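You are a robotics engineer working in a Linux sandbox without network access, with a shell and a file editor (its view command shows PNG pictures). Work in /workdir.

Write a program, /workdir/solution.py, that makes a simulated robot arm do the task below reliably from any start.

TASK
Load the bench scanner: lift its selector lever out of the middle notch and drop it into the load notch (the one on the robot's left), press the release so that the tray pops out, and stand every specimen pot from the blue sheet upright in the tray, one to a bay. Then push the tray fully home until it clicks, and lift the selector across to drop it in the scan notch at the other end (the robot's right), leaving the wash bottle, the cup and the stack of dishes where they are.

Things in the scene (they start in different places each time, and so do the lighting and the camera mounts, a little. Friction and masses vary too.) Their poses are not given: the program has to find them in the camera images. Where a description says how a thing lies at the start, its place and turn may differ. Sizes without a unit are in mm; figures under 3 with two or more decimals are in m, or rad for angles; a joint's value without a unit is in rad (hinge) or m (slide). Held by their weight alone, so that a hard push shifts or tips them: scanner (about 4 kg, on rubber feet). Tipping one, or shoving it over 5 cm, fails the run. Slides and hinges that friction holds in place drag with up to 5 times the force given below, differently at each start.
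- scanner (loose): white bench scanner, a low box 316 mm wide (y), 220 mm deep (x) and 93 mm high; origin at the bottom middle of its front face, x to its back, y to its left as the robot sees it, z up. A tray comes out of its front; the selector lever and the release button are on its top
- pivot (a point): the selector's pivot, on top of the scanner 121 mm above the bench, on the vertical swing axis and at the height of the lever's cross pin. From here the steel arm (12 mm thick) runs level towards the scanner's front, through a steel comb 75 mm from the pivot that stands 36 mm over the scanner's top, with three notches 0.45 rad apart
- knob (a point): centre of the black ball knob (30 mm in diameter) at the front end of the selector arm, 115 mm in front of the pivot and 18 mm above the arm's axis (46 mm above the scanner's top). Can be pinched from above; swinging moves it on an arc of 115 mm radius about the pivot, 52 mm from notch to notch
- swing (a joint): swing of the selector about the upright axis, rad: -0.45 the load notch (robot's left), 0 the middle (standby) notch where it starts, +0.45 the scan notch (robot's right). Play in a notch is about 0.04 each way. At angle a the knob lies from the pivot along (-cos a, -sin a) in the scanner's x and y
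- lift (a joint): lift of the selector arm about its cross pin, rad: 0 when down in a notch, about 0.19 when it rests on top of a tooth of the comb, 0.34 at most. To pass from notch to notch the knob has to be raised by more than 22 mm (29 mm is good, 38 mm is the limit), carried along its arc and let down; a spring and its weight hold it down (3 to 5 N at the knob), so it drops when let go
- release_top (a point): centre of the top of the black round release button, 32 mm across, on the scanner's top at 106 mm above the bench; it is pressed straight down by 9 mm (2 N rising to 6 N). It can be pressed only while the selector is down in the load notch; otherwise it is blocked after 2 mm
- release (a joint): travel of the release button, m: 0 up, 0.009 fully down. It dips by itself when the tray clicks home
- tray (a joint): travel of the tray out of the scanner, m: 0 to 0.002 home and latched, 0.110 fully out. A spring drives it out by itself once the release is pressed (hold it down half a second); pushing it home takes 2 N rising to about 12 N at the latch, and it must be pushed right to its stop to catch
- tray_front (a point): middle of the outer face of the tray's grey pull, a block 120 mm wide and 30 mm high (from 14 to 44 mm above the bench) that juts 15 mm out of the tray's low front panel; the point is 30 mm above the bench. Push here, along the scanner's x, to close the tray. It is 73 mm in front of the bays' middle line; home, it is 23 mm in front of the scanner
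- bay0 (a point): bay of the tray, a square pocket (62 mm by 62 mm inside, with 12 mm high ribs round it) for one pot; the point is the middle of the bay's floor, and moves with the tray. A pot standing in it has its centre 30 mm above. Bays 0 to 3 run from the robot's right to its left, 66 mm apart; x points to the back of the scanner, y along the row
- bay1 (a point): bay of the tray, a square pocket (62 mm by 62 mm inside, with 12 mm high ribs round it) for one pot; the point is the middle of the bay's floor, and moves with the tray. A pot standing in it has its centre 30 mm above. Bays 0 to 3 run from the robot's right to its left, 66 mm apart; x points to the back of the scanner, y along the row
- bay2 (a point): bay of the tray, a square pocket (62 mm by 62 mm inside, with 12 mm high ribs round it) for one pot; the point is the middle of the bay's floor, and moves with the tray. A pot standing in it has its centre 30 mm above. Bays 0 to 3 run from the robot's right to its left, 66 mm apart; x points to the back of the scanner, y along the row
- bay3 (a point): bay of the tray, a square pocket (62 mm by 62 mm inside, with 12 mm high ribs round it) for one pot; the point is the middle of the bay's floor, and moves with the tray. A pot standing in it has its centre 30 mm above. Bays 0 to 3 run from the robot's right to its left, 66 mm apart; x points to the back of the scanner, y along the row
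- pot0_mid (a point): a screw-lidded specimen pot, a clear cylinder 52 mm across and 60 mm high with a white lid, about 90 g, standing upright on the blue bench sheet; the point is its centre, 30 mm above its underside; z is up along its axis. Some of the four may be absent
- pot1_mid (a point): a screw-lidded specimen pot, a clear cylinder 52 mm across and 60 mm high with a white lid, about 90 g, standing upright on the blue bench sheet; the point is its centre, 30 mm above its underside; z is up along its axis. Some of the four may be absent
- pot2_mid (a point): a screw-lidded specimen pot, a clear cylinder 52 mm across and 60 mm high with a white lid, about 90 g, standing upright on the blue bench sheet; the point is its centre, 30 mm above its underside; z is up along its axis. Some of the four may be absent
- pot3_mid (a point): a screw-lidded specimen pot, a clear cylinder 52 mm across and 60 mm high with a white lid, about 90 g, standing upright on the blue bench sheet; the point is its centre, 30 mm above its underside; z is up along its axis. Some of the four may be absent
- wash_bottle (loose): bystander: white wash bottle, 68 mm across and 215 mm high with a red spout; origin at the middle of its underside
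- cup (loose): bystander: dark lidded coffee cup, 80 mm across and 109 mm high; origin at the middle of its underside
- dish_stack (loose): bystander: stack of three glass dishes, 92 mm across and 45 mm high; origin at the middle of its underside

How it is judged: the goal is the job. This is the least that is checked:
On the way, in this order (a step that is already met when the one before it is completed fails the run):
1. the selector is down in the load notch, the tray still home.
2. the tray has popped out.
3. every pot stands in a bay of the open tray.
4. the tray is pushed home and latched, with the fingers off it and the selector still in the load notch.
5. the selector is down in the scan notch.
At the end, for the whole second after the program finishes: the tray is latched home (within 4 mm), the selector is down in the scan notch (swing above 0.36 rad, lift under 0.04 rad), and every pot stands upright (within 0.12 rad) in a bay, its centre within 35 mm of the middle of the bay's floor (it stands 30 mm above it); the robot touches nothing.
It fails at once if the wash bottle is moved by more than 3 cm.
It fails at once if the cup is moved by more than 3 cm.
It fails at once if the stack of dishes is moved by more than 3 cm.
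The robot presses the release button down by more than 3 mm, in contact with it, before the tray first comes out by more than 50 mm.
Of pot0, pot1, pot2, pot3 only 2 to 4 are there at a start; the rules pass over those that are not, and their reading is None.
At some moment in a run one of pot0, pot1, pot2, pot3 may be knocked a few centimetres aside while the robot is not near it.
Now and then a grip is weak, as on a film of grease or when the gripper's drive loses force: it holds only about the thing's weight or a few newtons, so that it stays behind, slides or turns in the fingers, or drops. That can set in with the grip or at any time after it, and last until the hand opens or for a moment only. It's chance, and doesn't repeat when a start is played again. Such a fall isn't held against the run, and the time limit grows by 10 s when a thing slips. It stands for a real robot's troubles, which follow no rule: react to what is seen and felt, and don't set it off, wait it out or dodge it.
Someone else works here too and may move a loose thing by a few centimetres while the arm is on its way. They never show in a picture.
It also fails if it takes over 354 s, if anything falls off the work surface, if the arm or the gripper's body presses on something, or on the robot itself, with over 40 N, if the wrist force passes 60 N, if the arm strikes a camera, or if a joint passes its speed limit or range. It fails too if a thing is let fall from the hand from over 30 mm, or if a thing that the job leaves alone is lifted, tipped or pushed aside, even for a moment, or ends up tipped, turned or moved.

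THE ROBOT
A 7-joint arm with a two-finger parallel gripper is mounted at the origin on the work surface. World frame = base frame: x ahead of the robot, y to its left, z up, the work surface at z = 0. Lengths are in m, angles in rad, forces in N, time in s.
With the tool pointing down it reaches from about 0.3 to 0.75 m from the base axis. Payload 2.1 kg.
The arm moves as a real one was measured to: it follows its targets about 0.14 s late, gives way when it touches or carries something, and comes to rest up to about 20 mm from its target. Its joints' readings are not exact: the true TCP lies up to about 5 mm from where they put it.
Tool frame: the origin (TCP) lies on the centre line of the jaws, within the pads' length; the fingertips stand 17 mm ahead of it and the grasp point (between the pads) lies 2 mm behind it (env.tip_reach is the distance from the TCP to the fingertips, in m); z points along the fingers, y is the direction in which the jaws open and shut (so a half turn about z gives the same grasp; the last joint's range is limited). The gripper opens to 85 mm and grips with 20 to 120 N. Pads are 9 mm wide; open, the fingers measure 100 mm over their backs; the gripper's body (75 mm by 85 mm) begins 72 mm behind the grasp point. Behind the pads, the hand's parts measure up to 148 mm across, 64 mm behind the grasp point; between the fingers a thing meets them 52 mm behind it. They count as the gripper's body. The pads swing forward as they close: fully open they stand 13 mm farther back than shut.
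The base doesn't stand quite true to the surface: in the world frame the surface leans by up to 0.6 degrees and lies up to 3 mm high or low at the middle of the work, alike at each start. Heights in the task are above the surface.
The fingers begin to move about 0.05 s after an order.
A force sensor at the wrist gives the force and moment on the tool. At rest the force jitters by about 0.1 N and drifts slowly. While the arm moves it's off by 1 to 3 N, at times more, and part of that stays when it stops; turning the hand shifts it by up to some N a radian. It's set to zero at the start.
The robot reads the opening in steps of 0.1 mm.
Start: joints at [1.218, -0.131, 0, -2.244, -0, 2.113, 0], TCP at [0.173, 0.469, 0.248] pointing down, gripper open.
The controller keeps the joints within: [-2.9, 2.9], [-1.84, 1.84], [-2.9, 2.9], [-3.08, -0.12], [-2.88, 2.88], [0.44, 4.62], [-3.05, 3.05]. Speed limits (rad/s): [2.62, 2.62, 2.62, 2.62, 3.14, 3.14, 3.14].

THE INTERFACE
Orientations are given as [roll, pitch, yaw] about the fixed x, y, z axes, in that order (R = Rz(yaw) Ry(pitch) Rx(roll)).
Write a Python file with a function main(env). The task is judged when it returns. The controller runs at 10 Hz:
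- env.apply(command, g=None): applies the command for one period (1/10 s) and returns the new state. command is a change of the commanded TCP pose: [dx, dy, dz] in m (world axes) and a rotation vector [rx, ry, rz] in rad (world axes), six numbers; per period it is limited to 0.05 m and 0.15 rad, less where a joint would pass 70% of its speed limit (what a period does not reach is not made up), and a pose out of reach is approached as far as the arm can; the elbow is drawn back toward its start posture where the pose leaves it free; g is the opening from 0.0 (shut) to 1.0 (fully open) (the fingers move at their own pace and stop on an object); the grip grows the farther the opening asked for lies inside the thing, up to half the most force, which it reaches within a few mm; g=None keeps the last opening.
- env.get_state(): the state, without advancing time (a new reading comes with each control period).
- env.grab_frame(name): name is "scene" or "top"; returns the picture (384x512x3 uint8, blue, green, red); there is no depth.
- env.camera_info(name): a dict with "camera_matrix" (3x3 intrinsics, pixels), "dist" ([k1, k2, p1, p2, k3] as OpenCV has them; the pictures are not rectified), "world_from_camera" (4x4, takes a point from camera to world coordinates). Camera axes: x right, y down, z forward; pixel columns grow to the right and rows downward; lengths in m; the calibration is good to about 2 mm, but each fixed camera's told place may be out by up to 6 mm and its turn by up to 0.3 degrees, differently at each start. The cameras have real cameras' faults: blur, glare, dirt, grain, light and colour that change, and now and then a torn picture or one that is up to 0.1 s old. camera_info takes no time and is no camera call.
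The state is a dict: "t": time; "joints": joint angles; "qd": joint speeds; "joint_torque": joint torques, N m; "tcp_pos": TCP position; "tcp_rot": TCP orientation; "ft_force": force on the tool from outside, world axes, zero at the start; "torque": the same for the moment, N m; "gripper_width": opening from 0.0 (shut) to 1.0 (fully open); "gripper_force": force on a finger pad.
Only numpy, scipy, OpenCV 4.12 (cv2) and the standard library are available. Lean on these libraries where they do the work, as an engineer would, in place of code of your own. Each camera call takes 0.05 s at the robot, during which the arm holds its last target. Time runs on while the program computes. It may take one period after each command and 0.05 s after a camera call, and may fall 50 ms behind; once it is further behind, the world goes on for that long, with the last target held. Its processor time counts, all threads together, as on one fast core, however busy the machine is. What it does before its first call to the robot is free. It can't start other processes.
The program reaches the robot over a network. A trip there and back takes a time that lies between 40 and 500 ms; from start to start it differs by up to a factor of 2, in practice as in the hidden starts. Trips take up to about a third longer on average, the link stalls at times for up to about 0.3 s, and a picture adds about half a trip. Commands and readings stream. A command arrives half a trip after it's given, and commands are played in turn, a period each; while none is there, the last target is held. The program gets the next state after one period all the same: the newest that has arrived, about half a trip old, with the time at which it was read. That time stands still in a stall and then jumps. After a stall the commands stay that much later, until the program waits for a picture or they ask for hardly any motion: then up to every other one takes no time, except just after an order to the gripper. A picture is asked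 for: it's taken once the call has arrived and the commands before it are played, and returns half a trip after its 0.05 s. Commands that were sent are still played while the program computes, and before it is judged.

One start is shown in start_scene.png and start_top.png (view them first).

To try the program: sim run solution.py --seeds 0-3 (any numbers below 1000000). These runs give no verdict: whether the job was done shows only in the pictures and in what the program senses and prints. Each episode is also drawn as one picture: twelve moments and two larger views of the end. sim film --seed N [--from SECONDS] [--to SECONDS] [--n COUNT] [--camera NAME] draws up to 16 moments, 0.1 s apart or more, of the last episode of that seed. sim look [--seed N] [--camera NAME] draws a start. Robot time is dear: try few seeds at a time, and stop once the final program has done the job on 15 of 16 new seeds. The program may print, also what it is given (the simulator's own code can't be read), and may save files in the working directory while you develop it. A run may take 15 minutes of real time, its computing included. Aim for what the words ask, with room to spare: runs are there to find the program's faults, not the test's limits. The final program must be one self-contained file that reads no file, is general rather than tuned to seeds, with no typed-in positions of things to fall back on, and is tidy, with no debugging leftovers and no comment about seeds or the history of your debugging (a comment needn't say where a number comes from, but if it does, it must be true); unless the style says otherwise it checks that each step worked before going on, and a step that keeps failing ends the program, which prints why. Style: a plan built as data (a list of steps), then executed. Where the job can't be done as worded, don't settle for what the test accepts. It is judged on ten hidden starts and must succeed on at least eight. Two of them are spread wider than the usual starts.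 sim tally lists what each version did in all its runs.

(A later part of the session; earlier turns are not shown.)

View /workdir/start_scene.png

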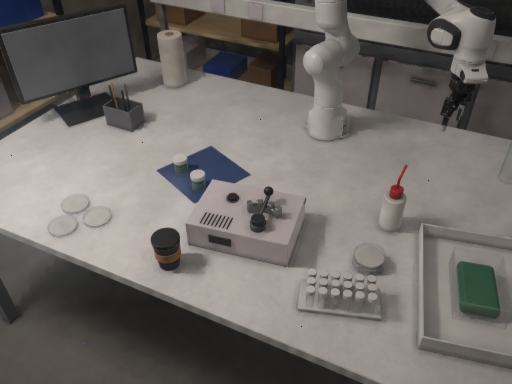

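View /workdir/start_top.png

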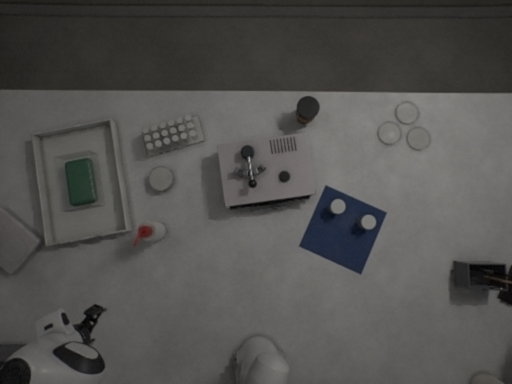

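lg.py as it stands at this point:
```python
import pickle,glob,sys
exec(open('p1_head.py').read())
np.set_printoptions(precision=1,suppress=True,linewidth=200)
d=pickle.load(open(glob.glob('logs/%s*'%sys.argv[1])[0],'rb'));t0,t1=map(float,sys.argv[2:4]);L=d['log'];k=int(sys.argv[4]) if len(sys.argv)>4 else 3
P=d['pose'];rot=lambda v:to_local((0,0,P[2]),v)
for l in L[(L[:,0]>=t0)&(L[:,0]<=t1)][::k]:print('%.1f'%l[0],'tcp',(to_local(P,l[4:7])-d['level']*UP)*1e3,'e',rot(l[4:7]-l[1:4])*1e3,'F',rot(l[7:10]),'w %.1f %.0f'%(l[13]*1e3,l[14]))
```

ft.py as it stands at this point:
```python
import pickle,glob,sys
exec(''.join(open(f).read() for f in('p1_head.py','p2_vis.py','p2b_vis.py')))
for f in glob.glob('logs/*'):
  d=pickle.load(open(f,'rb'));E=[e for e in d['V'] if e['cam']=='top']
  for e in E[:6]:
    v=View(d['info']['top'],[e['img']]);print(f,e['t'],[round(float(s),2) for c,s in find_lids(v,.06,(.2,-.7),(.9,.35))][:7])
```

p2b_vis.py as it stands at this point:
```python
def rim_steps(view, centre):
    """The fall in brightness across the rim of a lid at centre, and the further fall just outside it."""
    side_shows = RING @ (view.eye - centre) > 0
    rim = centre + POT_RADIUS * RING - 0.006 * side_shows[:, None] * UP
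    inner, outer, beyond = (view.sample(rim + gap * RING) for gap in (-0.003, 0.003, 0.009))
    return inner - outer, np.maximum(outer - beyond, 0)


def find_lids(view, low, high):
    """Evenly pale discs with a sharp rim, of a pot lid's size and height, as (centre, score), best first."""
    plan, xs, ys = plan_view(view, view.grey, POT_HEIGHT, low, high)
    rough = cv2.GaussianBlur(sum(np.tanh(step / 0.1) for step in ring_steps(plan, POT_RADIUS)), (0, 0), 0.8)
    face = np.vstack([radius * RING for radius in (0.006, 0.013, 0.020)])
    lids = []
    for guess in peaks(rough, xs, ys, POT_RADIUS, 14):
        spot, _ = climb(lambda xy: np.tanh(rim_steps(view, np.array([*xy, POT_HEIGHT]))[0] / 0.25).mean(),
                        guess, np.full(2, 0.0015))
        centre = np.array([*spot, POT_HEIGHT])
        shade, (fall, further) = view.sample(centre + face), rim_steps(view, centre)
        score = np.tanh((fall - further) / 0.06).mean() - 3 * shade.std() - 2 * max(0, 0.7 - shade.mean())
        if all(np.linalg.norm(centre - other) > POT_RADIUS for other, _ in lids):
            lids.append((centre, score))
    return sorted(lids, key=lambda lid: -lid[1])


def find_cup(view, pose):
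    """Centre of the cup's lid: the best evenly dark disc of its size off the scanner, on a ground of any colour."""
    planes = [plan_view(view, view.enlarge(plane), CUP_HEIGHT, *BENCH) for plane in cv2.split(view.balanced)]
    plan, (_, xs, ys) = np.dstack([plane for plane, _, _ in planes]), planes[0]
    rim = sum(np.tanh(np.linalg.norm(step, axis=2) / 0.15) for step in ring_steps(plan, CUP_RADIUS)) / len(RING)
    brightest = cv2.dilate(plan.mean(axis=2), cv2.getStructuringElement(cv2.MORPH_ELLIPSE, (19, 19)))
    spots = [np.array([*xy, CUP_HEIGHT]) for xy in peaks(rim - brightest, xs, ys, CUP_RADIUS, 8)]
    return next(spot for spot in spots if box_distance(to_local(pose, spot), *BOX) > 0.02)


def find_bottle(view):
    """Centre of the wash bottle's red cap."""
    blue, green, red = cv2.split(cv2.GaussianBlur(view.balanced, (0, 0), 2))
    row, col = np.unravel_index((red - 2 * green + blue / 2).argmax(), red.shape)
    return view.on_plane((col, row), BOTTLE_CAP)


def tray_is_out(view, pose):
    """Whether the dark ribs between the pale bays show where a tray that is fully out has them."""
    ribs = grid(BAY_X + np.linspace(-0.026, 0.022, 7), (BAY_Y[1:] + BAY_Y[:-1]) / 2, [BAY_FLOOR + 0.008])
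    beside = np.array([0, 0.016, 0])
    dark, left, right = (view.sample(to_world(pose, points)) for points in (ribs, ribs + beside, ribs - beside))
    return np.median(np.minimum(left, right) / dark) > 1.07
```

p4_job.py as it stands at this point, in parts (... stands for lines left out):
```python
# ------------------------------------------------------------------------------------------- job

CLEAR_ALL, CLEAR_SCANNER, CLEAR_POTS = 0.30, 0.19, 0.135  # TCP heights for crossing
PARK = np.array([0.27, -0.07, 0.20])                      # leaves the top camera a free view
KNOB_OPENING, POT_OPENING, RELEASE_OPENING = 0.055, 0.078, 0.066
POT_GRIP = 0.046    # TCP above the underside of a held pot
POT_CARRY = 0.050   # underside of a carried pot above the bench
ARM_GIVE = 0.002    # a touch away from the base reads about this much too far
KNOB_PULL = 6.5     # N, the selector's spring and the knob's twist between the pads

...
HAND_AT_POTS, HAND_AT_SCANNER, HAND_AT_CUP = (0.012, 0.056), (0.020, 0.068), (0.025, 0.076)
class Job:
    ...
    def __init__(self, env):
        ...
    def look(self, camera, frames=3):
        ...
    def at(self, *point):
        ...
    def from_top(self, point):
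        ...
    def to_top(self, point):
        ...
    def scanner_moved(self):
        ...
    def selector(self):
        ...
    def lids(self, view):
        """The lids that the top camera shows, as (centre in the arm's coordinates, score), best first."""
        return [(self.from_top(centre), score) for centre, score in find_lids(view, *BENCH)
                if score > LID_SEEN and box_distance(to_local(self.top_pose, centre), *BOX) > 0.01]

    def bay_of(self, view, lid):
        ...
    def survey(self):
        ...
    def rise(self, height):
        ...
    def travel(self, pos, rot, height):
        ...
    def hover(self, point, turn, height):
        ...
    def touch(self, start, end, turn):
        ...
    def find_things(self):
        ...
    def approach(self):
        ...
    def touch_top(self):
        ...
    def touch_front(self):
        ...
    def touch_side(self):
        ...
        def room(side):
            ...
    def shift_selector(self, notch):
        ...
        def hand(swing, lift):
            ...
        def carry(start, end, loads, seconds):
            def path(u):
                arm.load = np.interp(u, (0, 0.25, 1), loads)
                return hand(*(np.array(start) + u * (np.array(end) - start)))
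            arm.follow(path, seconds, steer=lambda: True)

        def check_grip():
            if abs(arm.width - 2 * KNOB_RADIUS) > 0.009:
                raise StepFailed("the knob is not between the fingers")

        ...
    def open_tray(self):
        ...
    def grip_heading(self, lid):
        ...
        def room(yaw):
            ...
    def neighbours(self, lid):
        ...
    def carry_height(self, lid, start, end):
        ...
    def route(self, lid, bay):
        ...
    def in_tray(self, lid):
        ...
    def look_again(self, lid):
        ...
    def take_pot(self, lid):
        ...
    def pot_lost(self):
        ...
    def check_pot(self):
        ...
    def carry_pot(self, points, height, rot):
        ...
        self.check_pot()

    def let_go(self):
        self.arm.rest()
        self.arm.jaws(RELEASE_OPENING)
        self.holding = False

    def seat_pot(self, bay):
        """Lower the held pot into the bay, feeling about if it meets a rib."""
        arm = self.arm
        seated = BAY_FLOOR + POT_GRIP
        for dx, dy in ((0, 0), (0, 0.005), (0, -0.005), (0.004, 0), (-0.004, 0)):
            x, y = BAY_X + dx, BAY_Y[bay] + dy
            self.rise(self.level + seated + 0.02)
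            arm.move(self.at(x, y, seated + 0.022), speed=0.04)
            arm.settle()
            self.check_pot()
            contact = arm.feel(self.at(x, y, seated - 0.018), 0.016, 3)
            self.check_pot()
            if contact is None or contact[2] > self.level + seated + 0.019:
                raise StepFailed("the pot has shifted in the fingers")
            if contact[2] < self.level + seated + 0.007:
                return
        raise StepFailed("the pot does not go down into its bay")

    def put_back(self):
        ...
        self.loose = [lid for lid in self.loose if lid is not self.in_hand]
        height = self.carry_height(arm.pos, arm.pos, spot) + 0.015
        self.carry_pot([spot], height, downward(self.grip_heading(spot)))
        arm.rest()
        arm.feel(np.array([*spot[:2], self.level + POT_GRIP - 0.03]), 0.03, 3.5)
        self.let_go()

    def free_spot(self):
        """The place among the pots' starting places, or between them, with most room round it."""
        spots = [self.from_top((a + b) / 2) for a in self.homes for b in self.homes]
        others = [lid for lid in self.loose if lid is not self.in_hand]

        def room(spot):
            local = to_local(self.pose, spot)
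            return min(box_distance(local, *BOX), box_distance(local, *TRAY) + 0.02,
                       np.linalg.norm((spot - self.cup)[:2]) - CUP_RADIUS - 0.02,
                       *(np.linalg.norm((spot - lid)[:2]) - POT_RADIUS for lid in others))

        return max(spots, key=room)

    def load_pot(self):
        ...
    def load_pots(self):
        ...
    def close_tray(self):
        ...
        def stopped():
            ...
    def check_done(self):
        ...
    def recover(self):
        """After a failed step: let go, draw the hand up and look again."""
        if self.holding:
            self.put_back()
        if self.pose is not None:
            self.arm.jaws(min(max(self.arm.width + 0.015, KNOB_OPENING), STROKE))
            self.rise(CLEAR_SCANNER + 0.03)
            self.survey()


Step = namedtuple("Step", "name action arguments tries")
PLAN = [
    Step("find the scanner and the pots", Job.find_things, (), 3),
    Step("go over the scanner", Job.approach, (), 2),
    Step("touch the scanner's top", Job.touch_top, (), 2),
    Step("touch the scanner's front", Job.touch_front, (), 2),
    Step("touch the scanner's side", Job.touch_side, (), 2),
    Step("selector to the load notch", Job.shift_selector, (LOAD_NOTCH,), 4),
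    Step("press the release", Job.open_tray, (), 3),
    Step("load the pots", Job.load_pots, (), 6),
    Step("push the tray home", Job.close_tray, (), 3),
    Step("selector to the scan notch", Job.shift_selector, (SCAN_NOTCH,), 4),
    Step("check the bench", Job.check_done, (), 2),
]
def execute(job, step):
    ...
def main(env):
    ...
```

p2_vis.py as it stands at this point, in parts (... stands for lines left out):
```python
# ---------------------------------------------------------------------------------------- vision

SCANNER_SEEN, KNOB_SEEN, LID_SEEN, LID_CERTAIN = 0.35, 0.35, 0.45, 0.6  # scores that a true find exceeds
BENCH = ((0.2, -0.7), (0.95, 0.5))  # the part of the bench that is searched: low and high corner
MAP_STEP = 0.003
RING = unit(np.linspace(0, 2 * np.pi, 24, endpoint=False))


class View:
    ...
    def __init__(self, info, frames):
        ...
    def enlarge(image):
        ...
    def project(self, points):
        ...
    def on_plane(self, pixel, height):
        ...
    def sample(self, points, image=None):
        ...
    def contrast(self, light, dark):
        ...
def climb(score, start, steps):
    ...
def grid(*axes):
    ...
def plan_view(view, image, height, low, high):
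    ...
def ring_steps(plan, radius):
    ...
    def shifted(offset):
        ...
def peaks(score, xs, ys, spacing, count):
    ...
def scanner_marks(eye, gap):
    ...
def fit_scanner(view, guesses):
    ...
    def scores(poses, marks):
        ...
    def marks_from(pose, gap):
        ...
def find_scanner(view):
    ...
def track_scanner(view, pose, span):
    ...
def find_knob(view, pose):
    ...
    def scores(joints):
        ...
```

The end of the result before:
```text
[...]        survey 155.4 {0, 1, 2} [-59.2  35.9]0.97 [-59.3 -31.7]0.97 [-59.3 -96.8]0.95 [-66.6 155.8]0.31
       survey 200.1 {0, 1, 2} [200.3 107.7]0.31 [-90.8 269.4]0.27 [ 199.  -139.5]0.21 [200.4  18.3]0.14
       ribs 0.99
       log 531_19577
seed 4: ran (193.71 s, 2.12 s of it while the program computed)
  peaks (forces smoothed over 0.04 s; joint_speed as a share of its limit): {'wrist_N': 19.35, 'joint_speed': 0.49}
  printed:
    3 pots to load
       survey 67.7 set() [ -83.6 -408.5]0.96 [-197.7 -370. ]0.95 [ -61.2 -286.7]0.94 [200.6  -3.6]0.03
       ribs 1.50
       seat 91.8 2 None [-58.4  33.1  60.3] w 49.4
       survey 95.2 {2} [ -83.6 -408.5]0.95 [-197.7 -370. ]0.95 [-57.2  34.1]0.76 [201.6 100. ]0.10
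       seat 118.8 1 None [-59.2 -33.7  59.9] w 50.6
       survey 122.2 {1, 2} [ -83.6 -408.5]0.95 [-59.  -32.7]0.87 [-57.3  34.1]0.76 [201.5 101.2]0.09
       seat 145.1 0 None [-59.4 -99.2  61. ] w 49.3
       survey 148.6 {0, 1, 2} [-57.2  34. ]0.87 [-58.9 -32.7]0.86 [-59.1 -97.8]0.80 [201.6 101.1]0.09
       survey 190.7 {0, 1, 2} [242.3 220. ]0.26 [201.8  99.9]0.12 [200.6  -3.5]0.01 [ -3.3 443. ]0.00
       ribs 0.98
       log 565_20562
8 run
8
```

```bash
cd /workdir; python3 lg.py 529 100 153 6; echo; python3 lg.py 565_17992 128 162 6; python3 - <<'E'
import pickle,glob
exec(''.join(open(f).read() for f in('p1_head.py','p2_vis.py','p2b_vis.py')))
o=[]
for f,k in(('logs/529*',1),('logs/565_17992*',1),('old/522_5053*',1),('logs/588*',3)):
  d=pickle.load(open(glob.glob(f)[0],'rb'));E=[e for e in d['V'] if e['cam']=='top'];r=[]
  for e in(E[0],E[k]):
    v=View(d['info']['top'],[e['img']]);L=[l for l in find_lids(v,*BENCH) if l[1]>.5];c,s=L[-1];u=v.project(c).astype(int)
    face = np.vstack([radius * RING for radius in (0.006, 0.013, 0.020)]);sh=v.sample(c+face);a,b=rim_steps(v,c)
    print(f,s,sh.mean(),sh.std(),a.round(2),b.round(2))
    r.append(cv2.resize(e['img'][u[1]-30:u[1]+30,u[0]-30:u[0]+30],None,fx=7,fy=7,interpolation=cv2.INTER_CUBIC))
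  o.append(np.vstack(r))
cv2.imwrite('z.png',np.hstack(o))
E
```

View /workdir/z.png

```text
100.1 tcp [  56.3 -487.5  148.6] e [-37.3  19.    3.6] F [ 2.9 -1.6 -0.9] w 78.0 0
100.7 tcp [  96.8 -506.3  138. ] e [ 1.   1.2 37.1] F [ 2.3 -1.8  1.1] w 78.0 0
101.2 tcp [  97.4 -505.6   88.2] e [ 1.7  1.9 -1.8] F [ 1.9 -1.4 -0.1] w 78.0 0
101.9 tcp [  99.6 -503.5   84.5] e [ 3.8  4.1 -5.5] F [ 1.8 -1.5  0.6] w 78.0 0
102.5 tcp [  99.6 -503.8   82.6] e [ 3.8  3.7 -7.4] F [ 1.8 -1.8  0.4] w 78.0 0
103.1 tcp [  97.1 -511.4   95.8] e [ 1.3 -3.9  5.8] F [ 1.9 -1.9  0.2] w 78.0 0
103.7 tcp [  96.2 -510.4   94.1] e [ 0.4 -2.9  4.1] F [ 1.8 -1.8  0.5] w 78.0 0
104.3 tcp [  96.  -506.3   91.6] e [0.2 1.2 1.6] F [ 2.  -2.   0.3] w 78.0 0
104.9 tcp [  95.3 -507.5   91.1] e [-0.5  0.   4.4] F [ 1.8 -1.7  0.1] w 78.0 0
105.5 tcp [  95.2 -505.6   81.7] e [-0.6  1.9 15.4] F [ 1.  -1.6  0.5] w 78.0 0
106.1 tcp [  95.4 -506.    60. ] e [-0.3  1.5 14. ] F [ 2.  -1.6  0.5] w 78.0 0
106.7 tcp [  94.9 -506.1   47.1] e [-0.9  1.4  1.1] F [ 2.  -1.7  0.3] w 78.0 0
107.3 tcp [  94.9 -506.2   47.1] e [-0.9  1.3  1.1] F [ 2.  -1.7  0.4] w 78.0 0
107.9 tcp [  96.2 -507.6   47.2] e [ 0.4 -0.1  1.2] F [ 1.7 -1.9  0.4] w 78.0 0
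108.5 tcp [  95.9 -507.6   46.6] e [ 0.2 -0.   0.6] F [ 2.  -1.8  0.3] w 78.0 0
109.1 tcp [  96.9 -507.9   47.2] e [ 1.2 -0.4  1.2] F [ 1.8 -1.3  2. ] w 49.3 64
110.0 tcp [  96.3 -508.7   50.8] e [  0.5  -1.2 -32.3] F [ 1.5 -1.7 -0.6] w 51.5 5
110.6 tcp [  94.9 -510.3   93.5] e [-0.9 -2.8 -2.5] F [ 2.1 -1.3  0.1] w 48.6 68
111.2 tcp [  91.6 -506.5   91.6] e [ 16.8 -37.8  -4.4] F [ 2.6 -1.9 -0.4] w 48.6 69
111.8 tcp [  61.5 -435.    90.5] e [ 34.8 -55.7  -5.5] F [ 2.6 -3.4  0.1] w 48.6 69
112.4 tcp [   7.4 -336.9   90.6] e [ 34.4 -57.1  -5.4] F [ 0.5 -3.7 -0.8] w 48.6 69
113.0 tcp [ -44.5 -245.    91.8] e [ 19.9 -34.4  -4.2] F [-0.2 -4.2 -1.8] w 48.6 69
113.6 tcp [ -70.3 -206.2   92.7] e [ -1.7 -28.8  -3.3] F [-0.2 -3.9 -0.4] w 48.6 69
114.2 tcp [ -69.  -142.3   95.7] e [ -6.7 -71.6  -0.3] F [-0.  -3.7 -1.2] w 48.6 69
115.2 tcp [-63.9 -35.1  93.3] e [-3.9 -2.1  3. ] F [-0.6 -4.4 -0.6] w 48.6 69
115.8 tcp [-63.1 -37.5  79.9] e [-3.1 -4.5 -0.1] F [-0.6 -4.8 -0.6] w 48.6 69
116.4 tcp [-63.3 -37.4  77.5] e [-3.3 -4.4 -2.5] F [-0.4 -4.2 -0.7] w 48.6 69
117.0 tcp [-60.9 -33.5  80.1] e [-0.9 -0.5  0.1] F [-0.3 -4.1 -0.8] w 48.6 69
117.6 tcp [-60.2 -33.4  80. ] e [-0.2 -0.4  1.6] F [-0.3 -4.2 -0.7] w 48.6 69
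118.1 tcp [-60.9 -34.   76.4] e [-0.9 -1.   7.6] F [-0.3 -4.1 -0.4] w 48.6 69
118.8 tcp [-60.1 -33.3  68.2] e [-0.1 -0.3  9. ] F [-0.4 -4.5  2.8] w 48.6 69
119.3 tcp [-59.1 -32.8  68.5] e [ 0.9  0.2 -9.5] F [-0.5 -4.2 -0.5] w 48.6 69
120.0 tcp [-57.8 -31.2  75.2] e [ 2.2 -3.2 -4.8] F [-0.2 -4.3 -0.5] w 48.6 69
120.6 tcp [-58.3 -29.1  76.2] e [ 1.7 -1.1 -3.8] F [-0.2 -4.8 -0.8] w 48.6 69
121.2 tcp [-58.6 -28.7  79.4] e [ 1.4 -0.7 -0.6] F [-0.4 -5.  -0.7] w 48.6 69
121.8 tcp [-58.9 -27.   81.1] e [1.1 1.  1.1] F [-0.4 -4.4 -0.4] w 48.6 69
122.4 tcp [-58.9 -25.8  82.1] e [1.1 2.2 2.1] F [-0.2 -4.1 -0.8] w 48.6 69
123.0 tcp [-59.4 -29.4  80.7] e [ 0.6 -1.4  0.7] F [-0.2 -4.1 -0.5] w 48.6 69
123.5 tcp [-60.6 -27.2  80.7] e [-0.6  0.8  0.7] F [-0.1 -3.9 -0.3] w 48.6 69
124.2 tcp [-60.  -29.1  79.5] e [-0.  -1.1  9.1] F [-0.6 -4.   1. ] w 48.6 69
124.8 tcp [-60.8 -29.4  69.3] e [-0.8 -1.4  8.5] F [-0.7 -3.8 -0.3] w 48.6 69
125.3 tcp [-60.9 -29.   68.3] e [-0.9 -1.  -8.6] F [-0.2 -4.7 -0.3] w 48.6 69
126.0 tcp [-58.6 -29.8  77. ] e [ 1.4  8.2 -3. ] F [-0.3 -4.  -0.8] w 48.6 69
126.6 tcp [-58.3 -37.2  79.1] e [ 1.7  0.8 -0.9] F [ 0.  -3.9 -0.4] w 48.6 69
127.1 tcp [-59.5 -37.9  79.7] e [ 0.5  0.1 -0.3] F [-0.1 -4.2 -0.5] w 48.6 69
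127.8 tcp [-60.8 -38.5  78.7] e [-0.8 -0.5  8.3] F [-0.4 -4.  -0.4] w 48.6 69
128.4 tcp [-61.9 -39.   70. ] e [-1.9 -1.   9.2] F [-0.5 -3.8 -0.6] w 48.6 69
129.0 tcp [-61.2 -38.6  68.6] e [-1.2 -0.6 -6. ] F [-0.2 -4.  -0.5] w 48.6 69
129.5 tcp [-58.9 -37.5  76.5] e [-2.5 -4.  -3.3] F [-0.2 -4.  -0.4] w 48.6 69
130.2 tcp [-55.1 -34.4  80.6] e [ 0.9 -1.4  0.6] F [-0.4 -3.9 -0.5] w 48.6 69
130.7 tcp [-55.8 -33.3  80.6] e [ 0.2 -0.3  0.6] F [-0.1 -3.9 -0.7] w 48.6 69
131.4 tcp [-56.  -33.2  80.2] e [-0.  -0.2  8.2] F [-0.1 -4.3 -0.3] w 48.6 69
131.9 tcp [-56.2 -32.8  71.5] e [-0.2  0.2  9.1] F [-0.1 -4.2 -0.3] w 48.6 69
132.6 tcp [-56.  -32.5  68.3] e [ 0.   0.5 -6.2] F [ 0.1 -4.3  0.6] w 48.6 69
133.1 tcp [-56.7 -32.9  74.2] e [ 6.5  0.1 -5.6] F [-0.3 -4.1 -0.2] w 48.6 69
133.8 tcp [-61.8 -31.8  79.2] e [ 2.2  1.2 -0.8] F [ 0.  -4.1 -0.6] w 48.6 69
134.3 tcp [-63.1 -32.5  79.4] e [ 0.9  0.5 -0.6] F [-0.2 -3.8 -0.5] w 48.6 69
134.9 tcp [-63.8 -32.9  79.6] e [0.2 0.1 6. ] F [-0.1 -3.9 -0.5] w 48.6 69
135.6 tcp [-64.2 -32.9  74.7] e [-0.2  0.1 10.7] F [ 0.8 -3.7 -0. ] w 48.6 69
136.1 tcp [-64.  -32.6  68.2] e [-0.   0.4 -0.9] F [-0.6 -4.8  5.9] w 48.6 69
136.8 tcp [-64.  -32.7  74.6] e [ -0.    0.3 -28.5] F [ 1.1 -3.6 -1.2] w 48.6 69
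137.4 tcp [-64.1 -33.3 116.4] e [ -0.1  -0.3 -36. ] F [-1.  -3.8 -0.3] w 48.6 69
138.0 tcp [-64.4 -33.5 162.6] e [-0.4 -0.5 -9.4] F [-0.4 -4.  -0.4] w 48.6 69
138.6 tcp [-64.9 -33.6 171.8] e [-6.1 16.1 -0.2] F [-0.2 -4.1 -1. ] w 48.6 69
139.2 tcp [-50.3 -75.7 172.2] e [-14.5  47.1   0.2] F [ 0.7 -3.8 -0.2] w 48.6 69
139.8 tcp [ -26.4 -167.   171.8] e [-23.1  59.7  -0.2] F [ 1.2 -3.6 -0.7] w 48.6 69
140.3 tcp [   6.5 -272.6  174.9] e [-22.7  57.9   2.9] F [ 2.4 -3.2 -0.2] w 48.6 69
141.0 tcp [  34.8 -368.1  174.9] e [-17.3  35.6   2.9] F [ 0.9 -1.  -0.8] w 48.6 69
141.6 tcp [  51.1 -419.4  174. ] e [-6.2  0.9  2. ] F [ 2.1 -1.8 -0.9] w 48.6 69
142.2 tcp [  54.  -419.8  173.2] e [-3.4  0.5  1.2] F [ 1.9 -1.5 -0.4] w 48.6 69
142.8 tcp [  55.1 -418.8  169. ] e [-2.2  1.6 15. ] F [ 1.8 -1.6 -0.3] w 48.6 69
143.4 tcp [  57.1 -419.4  149.4] e [-0.2  0.9 13.4] F [ 1.9 -1.4  0.1] w 48.6 69
143.9 tcp [  57.7 -419.9  131.8] e [ 0.4  0.5 13.8] F [ 1.3 -1.5 -0.3] w 48.6 69
144.6 tcp [  57.5 -420.1  113.6] e [ 0.2  0.3 13.6] F [ 2.5 -1.5 -0.3] w 48.6 69
145.2 tcp [  57.4 -420.1   95.7] e [ 0.1  0.3 13.7] F [ 1.9 -2.  -0.3] w 48.6 69
145.8 tcp [  57.3 -420.1   78.7] e [ 0.   0.2 14.7] F [ 2.  -1.8 -0.9] w 48.6 69
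146.4 tcp [  57.4 -420.1   62.3] e [ 0.1  0.3 16.3] F [ 2.4 -1.7 -0.5] w 48.6 69
146.9 tcp [  58.9 -420.7   54.3] e [ 1.6 -0.3 -0.1] F [ 1.1 -1.3  6.8] w 48.6 69
147.5 tcp [  59.  -420.7   54.4] e [ 1.7 -0.3  0.1] F [ 2.3 -1.6  0.2] w 48.6 69
148.1 tcp [  58.9 -420.8   54.9] e [ 1.6 -0.4  0.6] F [ 2.1 -1.6  0.3] w 66.0 0
148.7 tcp [  58.8 -421.1   54.9] e [ 1.5 -0.7 -1.6] F [ 2.  -1.6  0.3] w 81.0 0
149.4 tcp [  57.6 -421.1   65.7] e [  0.3  -0.7 -64.4] F [ 1.7 -2.  -0.6] w 81.0 0
149.9 tcp [  59.4 -420.   156.1] e [  2.1   0.3 -58.2] F [ 3.  -1.5  0.6] w 81.0 0
150.6 tcp [  60.4 -419.9  224.6] e [ 38.7 -30.6   4.9] F [ 2.2 -1.6  0.5] w 81.0 0
151.2 tcp [   4.2 -362.6  215.5] e [107.1 -82.3   5.6] F [ 2.  -3.7  0.3] w 81.0 0
151.8 tcp [-124.1 -245.4  208.9] e [ 70.  -44.7   6.3] F [ 0.5 -3.7 -0.6] w 81.0 0

128.1 tcp [-351.  -184.7  145.7] e [-0.9 -0.1  0.7] F [ 1.8 -1.2 -0.1] w 78.0 0
128.7 tcp [-333.1 -200.   150.6] e [-28.4  50.8   5.6] F [ 2.2 -1.3  0.5] w 78.0 0
129.3 tcp [-278.1 -283.7  150.3] e [-25.4  42.8   5.3] F [ 2.4 -2.   1.5] w 78.0 0
129.9 tcp [-247.  -333.9  142.4] e [ 0.7  0.  30.7] F [ 2.4 -1.2  0.1] w 78.0 0
130.5 tcp [-246.7 -333.9   91.5] e [ 1.  -0.   1.5] F [ 1.7 -1.7 -0.8] w 78.0 0
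131.1 tcp [-245.3 -333.5   86.6] e [ 2.4  0.4 -3.4] F [ 2.3 -1.6  0.3] w 78.0 0
131.7 tcp [-244.9 -335.4   90.9] e [ 2.8 -1.5  0.9] F [ 2.2 -1.3  0.4] w 78.0 0
132.3 tcp [-247.7 -335.5   90.1] e [-0.  -1.6  0.1] F [ 2.1 -1.8 -0.1] w 78.0 0
132.9 tcp [-247.6 -334.1   90.1] e [ 0.  -0.2  0.1] F [ 2.  -1.6 -0.2] w 78.0 0
133.5 tcp [-247.5 -333.    89.6] e [ 0.2  0.9 13.1] F [ 2.1 -1.8  0.6] w 78.0 0
134.1 tcp [-248.  -331.4   72.3] e [-0.3  2.5 16.1] F [ 1.6 -1.6  0.4] w 78.0 0
134.7 tcp [-248.9 -331.3   52.3] e [-1.3  2.6  6.3] F [ 2.  -1.7 -0. ] w 78.0 0
135.3 tcp [-247.7 -332.4   48.6] e [-0.   1.5  2.6] F [ 2.  -1.3  0. ] w 78.0 0
135.9 tcp [-247.5 -332.4   48.3] e [0.2 1.5 2.3] F [ 2.1 -1.4  0.2] w 78.0 0
136.5 tcp [-247.3 -332.8   47.2] e [0.3 1.1 1.2] F [ 1.9 -1.5  0.1] w 78.0 0
137.1 tcp [-247.1 -333.5   46.3] e [0.5 0.4 0.3] F [ 2.2 -1.3  0. ] w 78.0 0
138.1 tcp [-245.7 -335.    47.2] e [ 1.9 -1.1 -0.6] F [ 2.1 -1.4  1.4] w 49.3 65
138.7 tcp [-247.8 -335.3   57. ] e [ -0.1  -1.4 -32.7] F [ 1.9 -2.2 -1.5] w 49.3 64
139.3 tcp [-247.8 -335.5   93.8] e [-1.1 -2.8 -2.2] F [ 2.1 -1.6 -1. ] w 49.3 64
139.8 tcp [-242.1 -329.    92.4] e [-33.  -43.4  -3.6] F [ 2.4 -2.2 -0.4] w 48.8 69
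140.5 tcp [-183.6 -258.9   91.6] e [-41.4 -57.1  -4.4] F [-0.4 -3.6 -1.8] w 48.8 69
141.1 tcp [-117.  -169.7   92.1] e [-35.9 -44.4  -3.9] F [ 2.6 -2.2 -1. ] w 48.8 69
142.0 tcp [-62.3 -99.4  93.4] e [-2.3 -0.4 -1. ] F [ 1.  -3.2 -0.6] w 48.8 69
142.6 tcp [-62.1 -99.4  84.2] e [-2.1 -0.4  4.2] F [ 1.2 -3.7 -0.4] w 48.8 69
143.2 tcp [-62.6 -99.9  77.1] e [-2.6 -0.9 -2.9] F [ 0.9 -3.4 -0.7] w 48.8 69
143.8 tcp [-59.9 -99.2  79.1] e [ 0.1 -0.2  0.7] F [ 0.9 -3.3 -0.6] w 48.8 69
144.4 tcp [-60.8 -99.4  76.8] e [-0.8 -0.4  8. ] F [ 0.9 -3.3 -0.8] w 48.8 69
145.1 tcp [-60.1 -99.5  67. ] e [-0.1 -0.5  7.8] F [ 0.9 -3.6 -0.5] w 48.8 69
145.6 tcp [-58.9 -99.7  64.9] e [ 1.1 -0.7 -1.4] F [ 0.1 -3.   5. ] w 48.8 69
146.2 tcp [-60.  -99.3  68.2] e [ -0.   -2.1 -10.5] F [ 0.8 -3.5 -1.2] w 48.8 69
146.8 tcp [-58.  -96.7  77.2] e [ 2.  -2.7 -2.8] F [ 1.1 -3.7 -0.5] w 48.8 69
147.4 tcp [-57.6 -95.3  77.6] e [ 2.4 -1.3 -2.4] F [ 0.8 -3.7 -1.1] w 48.8 69
148.0 tcp [-59.5 -94.5  79.8] e [ 0.5 -0.5  1.4] F [ 1.1 -3.4 -0.8] w 48.8 69
148.7 tcp [-61.9 -93.4  77.4] e [-1.9  0.6  8.6] F [ 0.8 -3.3 -0.7] w 48.8 69
149.2 tcp [-61.9 -93.6  76.9] e [-1.9  0.4 -0.9] F [ 1.1 -3.7 -0.6] w 48.8 69
149.8 tcp [-61.6 -95.7  78.4] e [-1.6  8.3 -1.6] F [ 1.4 -3.1 -1.4] w 48.8 69
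150.4 tcp [ -61.8 -103.4   81.5] e [-1.8  0.6  1.5] F [ 0.9 -3.4 -0.8] w 48.8 69
151.0 tcp [ -61.3 -103.7   81.2] e [-1.3  0.3  1.2] F [ 0.9 -3.4 -0.8] w 48.8 69
151.7 tcp [ -60.3 -104.1   80.1] e [-0.3 -0.1  1.7] F [ 1.  -3.5 -0.7] w 48.8 69
152.2 tcp [ -60.8 -103.9   75.5] e [-0.8  0.1  6.7] F [ 1.1 -3.3 -0.7] w 48.8 69
152.8 tcp [ -60.5 -103.9   65.5] e [-0.5  0.1  6.3] F [ 1.  -3.7 -1. ] w 48.8 69
153.4 tcp [ -59.6 -104.3   64.9] e [ 0.4 -0.3 -4.6] F [-0.8 -2.4  5. ] w 48.8 69
154.0 tcp [ -58.8 -104.8   72.1] e [-1.4 -4.  -7.2] F [ 0.6 -2.5 -0.9] w 48.8 69
154.6 tcp [ -54.6 -101.5   76.8] e [ 1.4 -2.5 -3.2] F [ 1.1 -3.5 -0.7] w 48.8 69
155.2 tcp [ -53.6 -101.    79. ] e [ 2.4 -2.  -1. ] F [ 1.5 -3.3 -1. ] w 48.8 69
155.8 tcp [ -54.1 -100.4   79.9] e [ 1.9 -1.4 -0.1] F [ 1.3 -3.9 -0.9] w 48.8 69
156.4 tcp [-56.  -99.1  80.1] e [-0.  -0.1  3.3] F [ 1.  -3.5 -0.8] w 48.8 69
157.0 tcp [-58.1 -98.   76.8] e [-2.1  1.   9.6] F [ 1.  -3.6 -0.8] w 48.8 69
157.7 tcp [-58.8 -97.5  66.2] e [-2.8  1.5  8.6] F [ 1.  -3.  -0.4] w 48.8 69
158.2 tcp [-56.  -98.7  66.2] e [  0.    0.3 -10.5] F [ 1.1 -3.7 -0.6] w 48.8 69
158.8 tcp [-53.6 -99.8  78.9] e [10.4 -0.8 -1.1] F [ 1.1 -4.  -0.7] w 48.8 69
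159.4 tcp [-60.5 -97.1  80.4] e [3.5 1.9 0.4] F [ 1.1 -3.5 -0.9] w 48.8 69
160.0 tcp [-63.8 -99.3  79.7] e [ 0.2 -0.3 -0.3] F [ 0.9 -3.6 -0.9] w 48.8 69
160.6 tcp [-64.3 -99.3  79.4] e [-0.3 -0.3  7.4] F [ 1.  -3.3 -0.8] w 48.8 69
161.2 tcp [-65.4 -98.8  76.7] e [-1.4  0.2 -2.6] F [-0.  -3.2  3.4] w 48.8 69
161.8 tcp [-63.7 -99.7  91.3] e [  0.3  -0.7 -19.7] F [ 1.1 -3.  -1.1] w 48.8 69
logs/529* 0.9520324 0.9774735 0.015987828 [0.59 0.51 0.48 0.46 0.49 0.52 0.5  0.48 0.49 0.58 0.6  0.53 0.53 0.49
 0.54 0.54 0.53 0.49 0.47 0.49 0.49 0.53 0.56 0.52] [0.05 0.07 0.08 0.05 0.   0.02 0.05 0.12 0.18 0.11 0.09 0.09 0.03 0.04
 0.03 0.01 0.01 0.01 0.02 0.03 0.04 0.01 0.03 0.07]
logs/529* 0.69807184 0.96702725 0.0074365283 [0.07 0.07 0.07 0.18 0.31 0.39 0.4  0.37 0.39 0.38 0.45 0.45 0.46 0.33
 0.   0.02 0.01 0.02 0.03 0.03 0.02 0.04 0.04 0.06] [0.   0.   0.   0.   0.   0.   0.08 0.06 0.03 0.07 0.06 0.01 0.   0.
 0.   0.   0.01 0.   0.   0.   0.   0.   0.   0.  ]
logs/565_17992* 0.94962466 0.94136727 0.016384322 [0.48 0.5  0.47 0.42 0.37 0.38 0.34 0.39 0.42 0.48 0.49 0.47 0.48 0.49
 0.42 0.45 0.44 0.49 0.46 0.51 0.54 0.56 0.56 0.6 ] [0.05 0.04 0.06 0.12 0.19 0.17 0.21 0.16 0.13 0.1  0.03 0.06 0.03 0.01
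 0.03 0.   0.03 0.04 0.09 0.11 0.11 0.13 0.1  0.  ]
logs/565_17992* 0.65439785 0.8585227 0.034284215 [ 0.33  0.32  0.27  0.3   0.29  0.3   0.35  0.35  0.38  0.39  0.15 -0.04
 -0.02 -0.02  0.    0.02  0.16  0.39  0.39  0.4   0.42  0.43  0.4   0.38] [0.   0.   0.   0.06 0.08 0.13 0.14 0.17 0.15 0.04 0.   0.   0.   0.
 0.   0.   0.   0.04 0.05 0.03 0.01 0.   0.   0.  ]
old/522_5053* 0.88276696 0.93845177 0.03815585 [0.6  0.56 0.61 0.53 0.52 0.52 0.43 0.4  0.34 0.29 0.32 0.36 0.51 0.54
 0.56 0.56 0.55 0.52 0.49 0.54 0.54 0.6  0.64 0.59] [0.1  0.11 0.1  0.05 0.06 0.07 0.1  0.08 0.09 0.14 0.21 0.2  0.12 0.1
 0.07 0.04 0.01 0.04 0.07 0.05 0.01 0.04 0.09 0.1 ]
old/522_5053* 0.7603377 0.8964744 0.020896407 [0.5  0.51 0.47 0.54 0.54 0.48 0.45 0.36 0.31 0.24 0.21 0.32 0.41 0.53
 0.52 0.51 0.56 0.5  0.53 0.45 0.47 0.49 0.51 0.5 ] [0.07 0.03 0.09 0.03 0.05 0.02 0.1  0.17 0.24 0.28 0.35 0.29 0.24 0.12
 0.12 0.08 0.04 0.06 0.05 0.02 0.02 0.   0.02 0.07]
logs/588* 0.9522138 0.9675685 0.015845861 [0.54 0.46 0.53 0.46 0.43 0.38 0.37 0.37 0.41 0.43 0.49 0.47 0.46 0.51
 0.55 0.58 0.56 0.63 0.54 0.61 0.53 0.51 0.52 0.48] [0.04 0.03 0.01 0.07 0.17 0.17 0.16 0.15 0.16 0.16 0.06 0.05 0.05 0.07
 0.02 0.1  0.12 0.06 0.15 0.1  0.09 0.07 0.02 0.06]
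logs/588* 0.6995521 0.98162067 0.011045608 [0.21 0.13 0.26 0.46 0.47 0.36 0.4  0.46 0.37 0.2  0.13 0.23 0.26 0.21
 0.18 0.3  0.38 0.44 0.42 0.4  0.29 0.21 0.19 0.36] [0.11 0.24 0.15 0.   0.   0.   0.   0.   0.06 0.14 0.28 0.12 0.07 0.17
 0.05 0.1  0.13 0.13 0.16 0.09 0.   0.07 0.22 0.  ]
```

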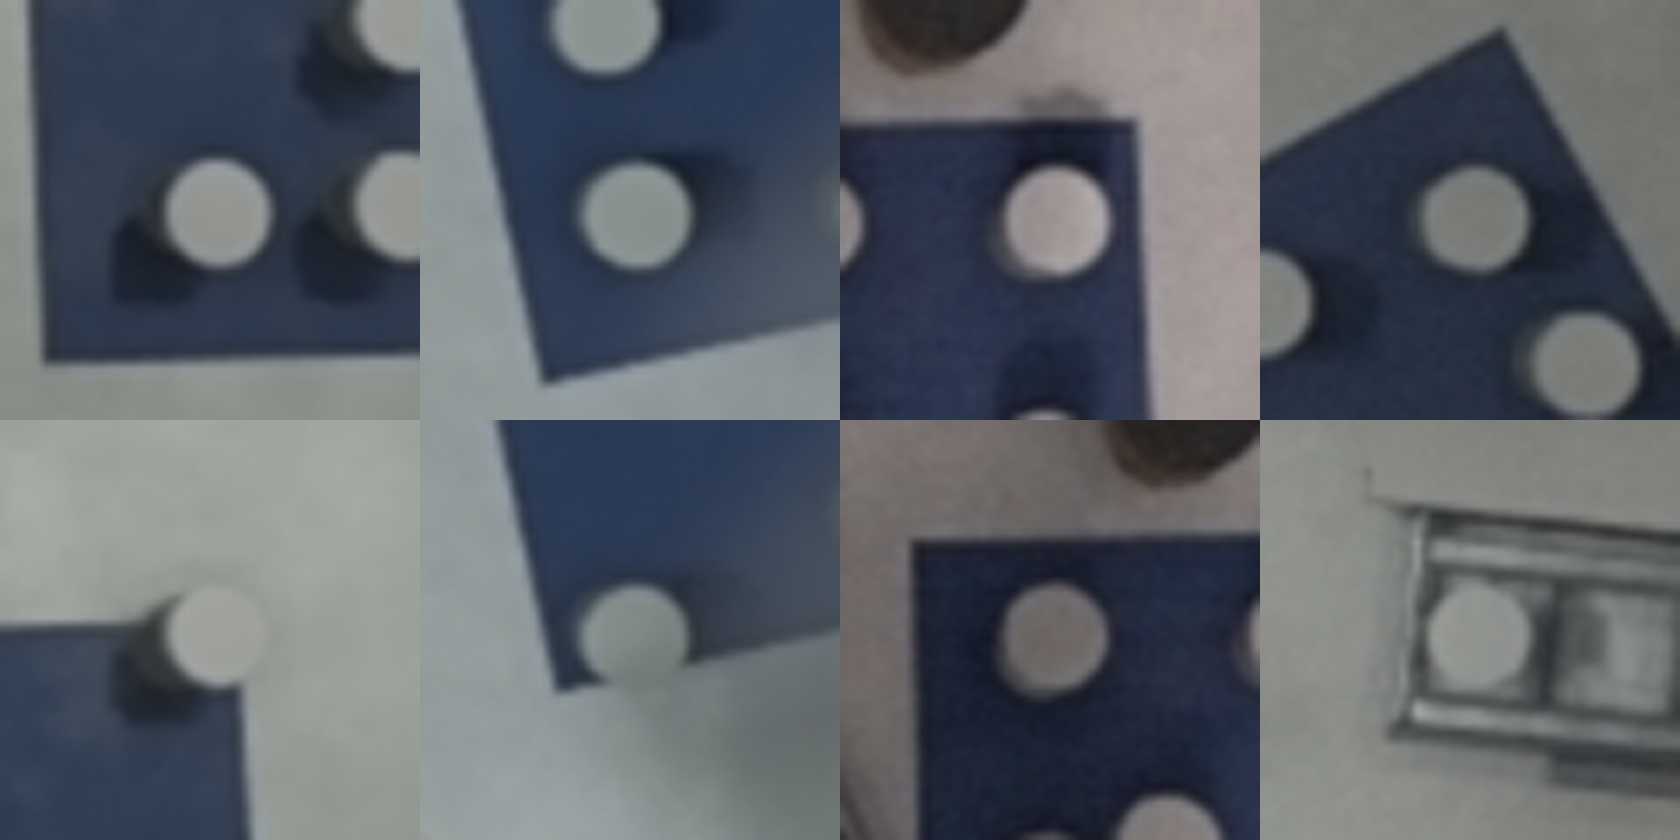

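```bash
cd /workdir; python3 - <<'E'
import pickle,glob,numpy as np
np.set_printoptions(precision=1,suppress=True,linewidth=200)
for f in glob.glob('logs/*')+glob.glob('old/*_20*'):
    L=pickle.load(open(f,'rb'))['log'];m=(L[:,13]>.018)&(L[:,13]<.033)&(L[:,14]>1);i=np.nonzero(m)[0];out=[]
    for seg in np.split(i,np.nonzero(np.diff(i)>1)[0]+1):
        if len(seg)<20: continue
        S=L[seg[4:-3]];k=np.argmax(S[:,3]>S[:,3].max()-1e-4)+8
        out.append('w %.1f-%.1f g%.0f dF %.1f lag %.0f'%(S[:,13].min()*1e3,S[:,13].max()*1e3,S[:,14].min(),np.linalg.norm(S[k:,7:9]-S[k,7:9],axis=1).max(),np.linalg.norm(S[:,4:6]-S[:,1:3],axis=1).max()*1e3))
    print(f,out)
E
```

```text
logs/588_4255.pkl ['w 26.3-26.4 g59 dF 1.3 lag 14', 'w 26.4-26.5 g59 dF 3.0 lag 20']
logs/521_15192.pkl ['w 26.4-26.5 g59 dF 2.4 lag 13', 'w 26.4-26.5 g59 dF 5.9 lag 16']
logs/565_17992.pkl ['w 26.4-26.4 g59 dF 1.7 lag 11', 'w 26.4-26.5 g59 dF 2.7 lag 17']
logs/581_4254.pkl ['w 26.4-26.5 g59 dF 2.0 lag 15', 'w 26.4-26.4 g59 dF 3.4 lag 19']
logs/565_20562.pkl ['w 26.3-26.4 g59 dF 2.2 lag 12', 'w 26.4-26.5 g59 dF 4.3 lag 15']
logs/529_4257.pkl ['w 26.4-26.5 g59 dF 2.5 lag 16', 'w 26.3-26.4 g59 dF 3.6 lag 16']
logs/531_19577.pkl ['w 26.3-26.4 g59 dF 2.5 lag 17', 'w 26.4-26.4 g59 dF 3.5 lag 23']
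logs/599_4259.pkl ['w 26.3-26.4 g59 dF 2.6 lag 13', 'w 26.4-26.5 g59 dF 2.7 lag 19']
old/544_20011.pkl ['w 26.4-26.5 g59 dF 2.9 lag 13', 'w 26.4-26.5 g59 dF 3.1 lag 19']
old/590_20881.pkl ['w 26.4-26.5 g59 dF 3.6 lag 13', 'w 26.4-26.5 g59 dF 6.8 lag 21']
old/506_20882.pkl ['w 26.4-26.5 g59 dF 3.1 lag 16', 'w 26.4-26.5 g59 dF 3.3 lag 24']
old/510_20883.pkl ['w 26.4-26.5 g59 dF 3.9 lag 13', 'w 26.4-26.5 g59 dF 3.3 lag 16']
old/585_20885.pkl ['w 26.4-26.4 g59 dF 3.5 lag 13', 'w 26.4-26.5 g59 dF 5.7 lag 18']
```

```bash
cd /workdir; python3 - <<'E'
s=open('p2b_vis.py').read()
s=s.replace("score = np.tanh((fall - further) / 0.06).mean()","score = np.tanh(np.maximum(fall - further, -0.01) / 0.06).mean()")
s=s.replace("POT_RADIUS, 14)","POT_RADIUS, 18)")
open('p2b_vis.py','w').write(s)
s=open('p4_job.py').read()
s=s.replace("PARK = np.array([0.27, -0.07, 0.20])  ","PARK = np.array([0.265, 0.02, 0.22])  ")
a=s.index("    def seat_pot");b=s.index("    def free_spot")
s=s[:a]+'''    def inside_bay(self):
        """Whether the held pot, just raised off what it met, is low enough for a rib to stop it sideways."""
        arm = self.arm
        start = arm.tcp + 0.003 * UP
        arm.move(start)
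        arm.settle(0.0015)
        blocked = arm.feel(start - 0.016 * unit(self.pose[2]), 0.013, 2.5) is not None
        arm.move(start)
        if blocked:
            arm.rest()
            arm.feel(start - 0.008 * UP, 0.013, 2.5)
        return blocked

    def seat_pot(self, bay):
        """Lower the held pot into the bay.  An early stop is a rib, or else the pot has slid down in the fingers."""
        arm = self.arm
        seated = BAY_FLOOR + POT_GRIP
        for dx, dy in ((0, 0), (0, -0.005), (0, 0.005), (-0.004, 0), (0.004, 0)):
            x, y = BAY_X + dx, BAY_Y[bay] + dy
            self.rise(self.level + seated + 0.03)
            arm.move(self.at(x, y, seated + 0.03), speed=0.04)
            arm.settle()
            self.check_pot()
            contact = arm.feel(self.at(x, y, seated - 0.012), 0.018, 3)
            self.check_pot()
            if (contact is not None and contact[2] < self.level + seated + 0.008) or self.inside_bay():
                return
            if contact is None:
                break
        raise StepFailed("the pot does not go down into its bay")

    def put_back(self):
        """Stand the held pot on the sheet, where it can be gripped afresh."""
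        arm = self.arm
        self.loose = [lid for lid in self.loose if lid is not self.in_hand]
        spot = self.free_spot()
        self.carry_pot([spot], self.carry_height(arm.pos, arm.pos, spot) + 0.015, downward(self.grip_heading(spot)))
        arm.move([*spot[:2], self.level + POT_GRIP + 0.035], speed=0.07)
        arm.rest()
        arm.feel(np.array([*spot[:2], self.level + POT_GRIP - 0.025]), 0.025, 3.5)
        self.let_go()

'''+s[b:]
s=s.replace("        others = [lid for lid in self.loose if lid is not self.in_hand]\n","").replace("for lid in others))","for lid in self.loose))")
s=s.replace('''            arm.follow(path, seconds, steer=lambda: True)

        def check_grip():
            if abs(arm.width - 2 * KNOB_RADIUS) > 0.009:
                raise StepFailed("the knob is not between the fingers")
''','''
            def snagged():
                return np.linalg.norm((arm.force - zero)[:2]) > 10

            zero = arm.force
            arm.follow(path, seconds, stop=lambda: slipped() or snagged(), steer=lambda: True)
            if snagged():
                raise StepFailed("the selector is caught on the comb")

        def slipped():
            return abs(arm.width - 2 * KNOB_RADIUS) > 0.006

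        def check_grip():
            if slipped():
                raise StepFailed("the knob is not between the fingers")
''')
s=s.replace('''        if self.pose is not None:
            self.arm.jaws(min''','''        if self.pose is not None:
            self.arm.rest()
            self.arm.trim, self.arm.load = np.zeros(3), 0.0
            self.arm.move(self.arm.tcp)
            self.arm.jaws(min''')
s=s.replace('''        return [(self.from_top(centre), score) for centre, score in find_lids(view, *BENCH)
                if score > LID_SEEN and box_distance(to_local(self.top_pose, centre), *BOX) > 0.01]
''','''        def plausible(centre, score):
            near_home = any(np.linalg.norm(centre - home) < 0.1 for home in self.homes)
            off_scanner = box_distance(to_local(self.top_pose, centre), *BOX) > 0.015
            return off_scanner and score > (LID_FAINT if near_home else LID_SEEN)

        return [(self.from_top(centre), score) for centre, score in find_lids(view, *BENCH) if plausible(centre, score)]
''')
open('p4_job.py','w').write(s)
s=open('p2_vis.py').read()
s=s.replace("SCANNER_SEEN, KNOB_SEEN, LID_SEEN, LID_CERTAIN = 0.35, 0.35, 0.45, 0.6  # scores that a true find exceeds","SCANNER_SEEN, KNOB_SEEN = 0.35, 0.35                 # scores that a true find exceeds\nLID_FAINT, LID_SEEN, LID_CERTAIN = 0.3, 0.52, 0.68  # a lid that overhangs the sheet scores low")
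open('p2_vis.py','w').write(s)
E
cat > ft.py <<'E'
import pickle,glob,sys
exec(''.join(open(f).read() for f in('p1_head.py','p2_vis.py','p2b_vis.py')))
np.set_printoptions(precision=0,suppress=True)
for f in glob.glob('logs/*')+glob.glob('old/*_5???.pkl')+glob.glob('old/*_2????.pkl'):
  d=pickle.load(open(f,'rb'));E=[e for e in d['V'] if e['cam']=='top'];G=[];T=[]
  for e in E[1:]:
    v=View(d['info']['top'],[e['img']])
    for c,s in find_lids(v,*BENCH):
        l=to_local(e['top'],c)
        if box_distance(l,*BOX)>.015: (T if s>.55 else G).append((round(float(s),2),int(l[0]*1e3),int(l[1]*1e3)))
  print(f,sorted(T)[:2],sorted(G)[-1:],sorted(g for g in G if g[2]<150)[-2:])
E
python3 ft.py
```

```text
logs/588_4255.pkl [(0.76, -91, -357), (0.76, -60, 100)] [(0.49, -175, -328)] [(0.45, -26, -182), (0.49, -175, -328)]
logs/521_15192.pkl [(0.95, -87, -420), (0.95, -87, -420)] [(0.53, -97, 261)] [(0.4, -247, -319), (0.47, -288, -298)]
logs/565_17992.pkl [(0.68, -271, -184), (0.69, -271, -185)] [(0.3, -436, -219)] [(0.29, -274, -122), (0.3, -436, -219)]
logs/581_4254.pkl [(0.93, -52, -368), (0.94, 92, -444)] [(0.46, -105, 232)] [(0.32, -64, 32), (0.37, -268, -295)]
logs/565_20562.pkl [(0.76, -56, 34), (0.77, -56, 34)] [(0.41, 245, 221)] [(0.21, -61, -34), (0.23, -56, -92)]
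logs/529_4257.pkl [(0.68, 254, -483), (0.69, 254, -483)] [(0.41, -199, 252)] [(0.32, -66, 30), (0.34, -155, -360)]
logs/531_19577.pkl [(0.73, 179, -317), (0.75, 178, -316)] [(0.49, -56, 88)] [(0.48, -55, 89), (0.49, -56, 88)]
logs/599_4259.pkl [(0.9, -68, -280), (0.92, -152, -350)] [(0.48, -69, -31)] [(0.47, -69, -30), (0.48, -69, -31)]
old/561_5046.pkl [(0.67, -58, -29), (0.69, -58, -29)] [(0.41, 219, 214)] [(0.35, -52, -103), (0.36, -52, 34)]
old/522_5053.pkl [(0.76, -42, -273), (0.8, -97, -384)] [(0.39, -60, 92)] [(0.38, -60, 92), (0.39, -60, 92)]
old/593_5056.pkl [(0.94, -25, -413), (0.94, 59, -278)] [(0.5, -131, -309)] [(0.41, 164, -379), (0.5, -131, -309)]
old/597_5048.pkl [(0.96, -3, -310), (0.96, -3, -309)] [(0.32, -62, 90)] [(0.3, -128, -390), (0.32, -62, 90)]
old/544_20011.pkl [(0.86, -101, -338), (0.88, -101, -337)] [(0.43, -296, -230)] [(0.36, -242, -225), (0.43, -296, -230)]
old/590_20881.pkl [(0.55, -238, -264), (0.79, -57, 31)] [(0.4, -249, -168)] [(0.34, -217, -259), (0.4, -249, -168)]
old/506_20882.pkl [(0.93, 93, -243), (0.93, 106, -393)] [(0.38, -60, 26)] [(0.38, -61, -101), (0.38, -60, 26)]
old/458_22118.pkl [(0.76, -59, -94), (0.94, 148, -458)] [(0.39, 324, 125)] [(0.38, 324, 125), (0.39, 324, 125)]
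old/510_20883.pkl [(0.95, 33, -444), (0.95, 33, -444)] [(0.45, -67, -38)] [(0.42, -68, -103), (0.45, -67, -38)]
old/585_20885.pkl [(0.81, -154, -411), (0.83, -155, -411)] [(0.38, -59, 28)] [(0.38, -59, 28), (0.38, -59, 28)]
```

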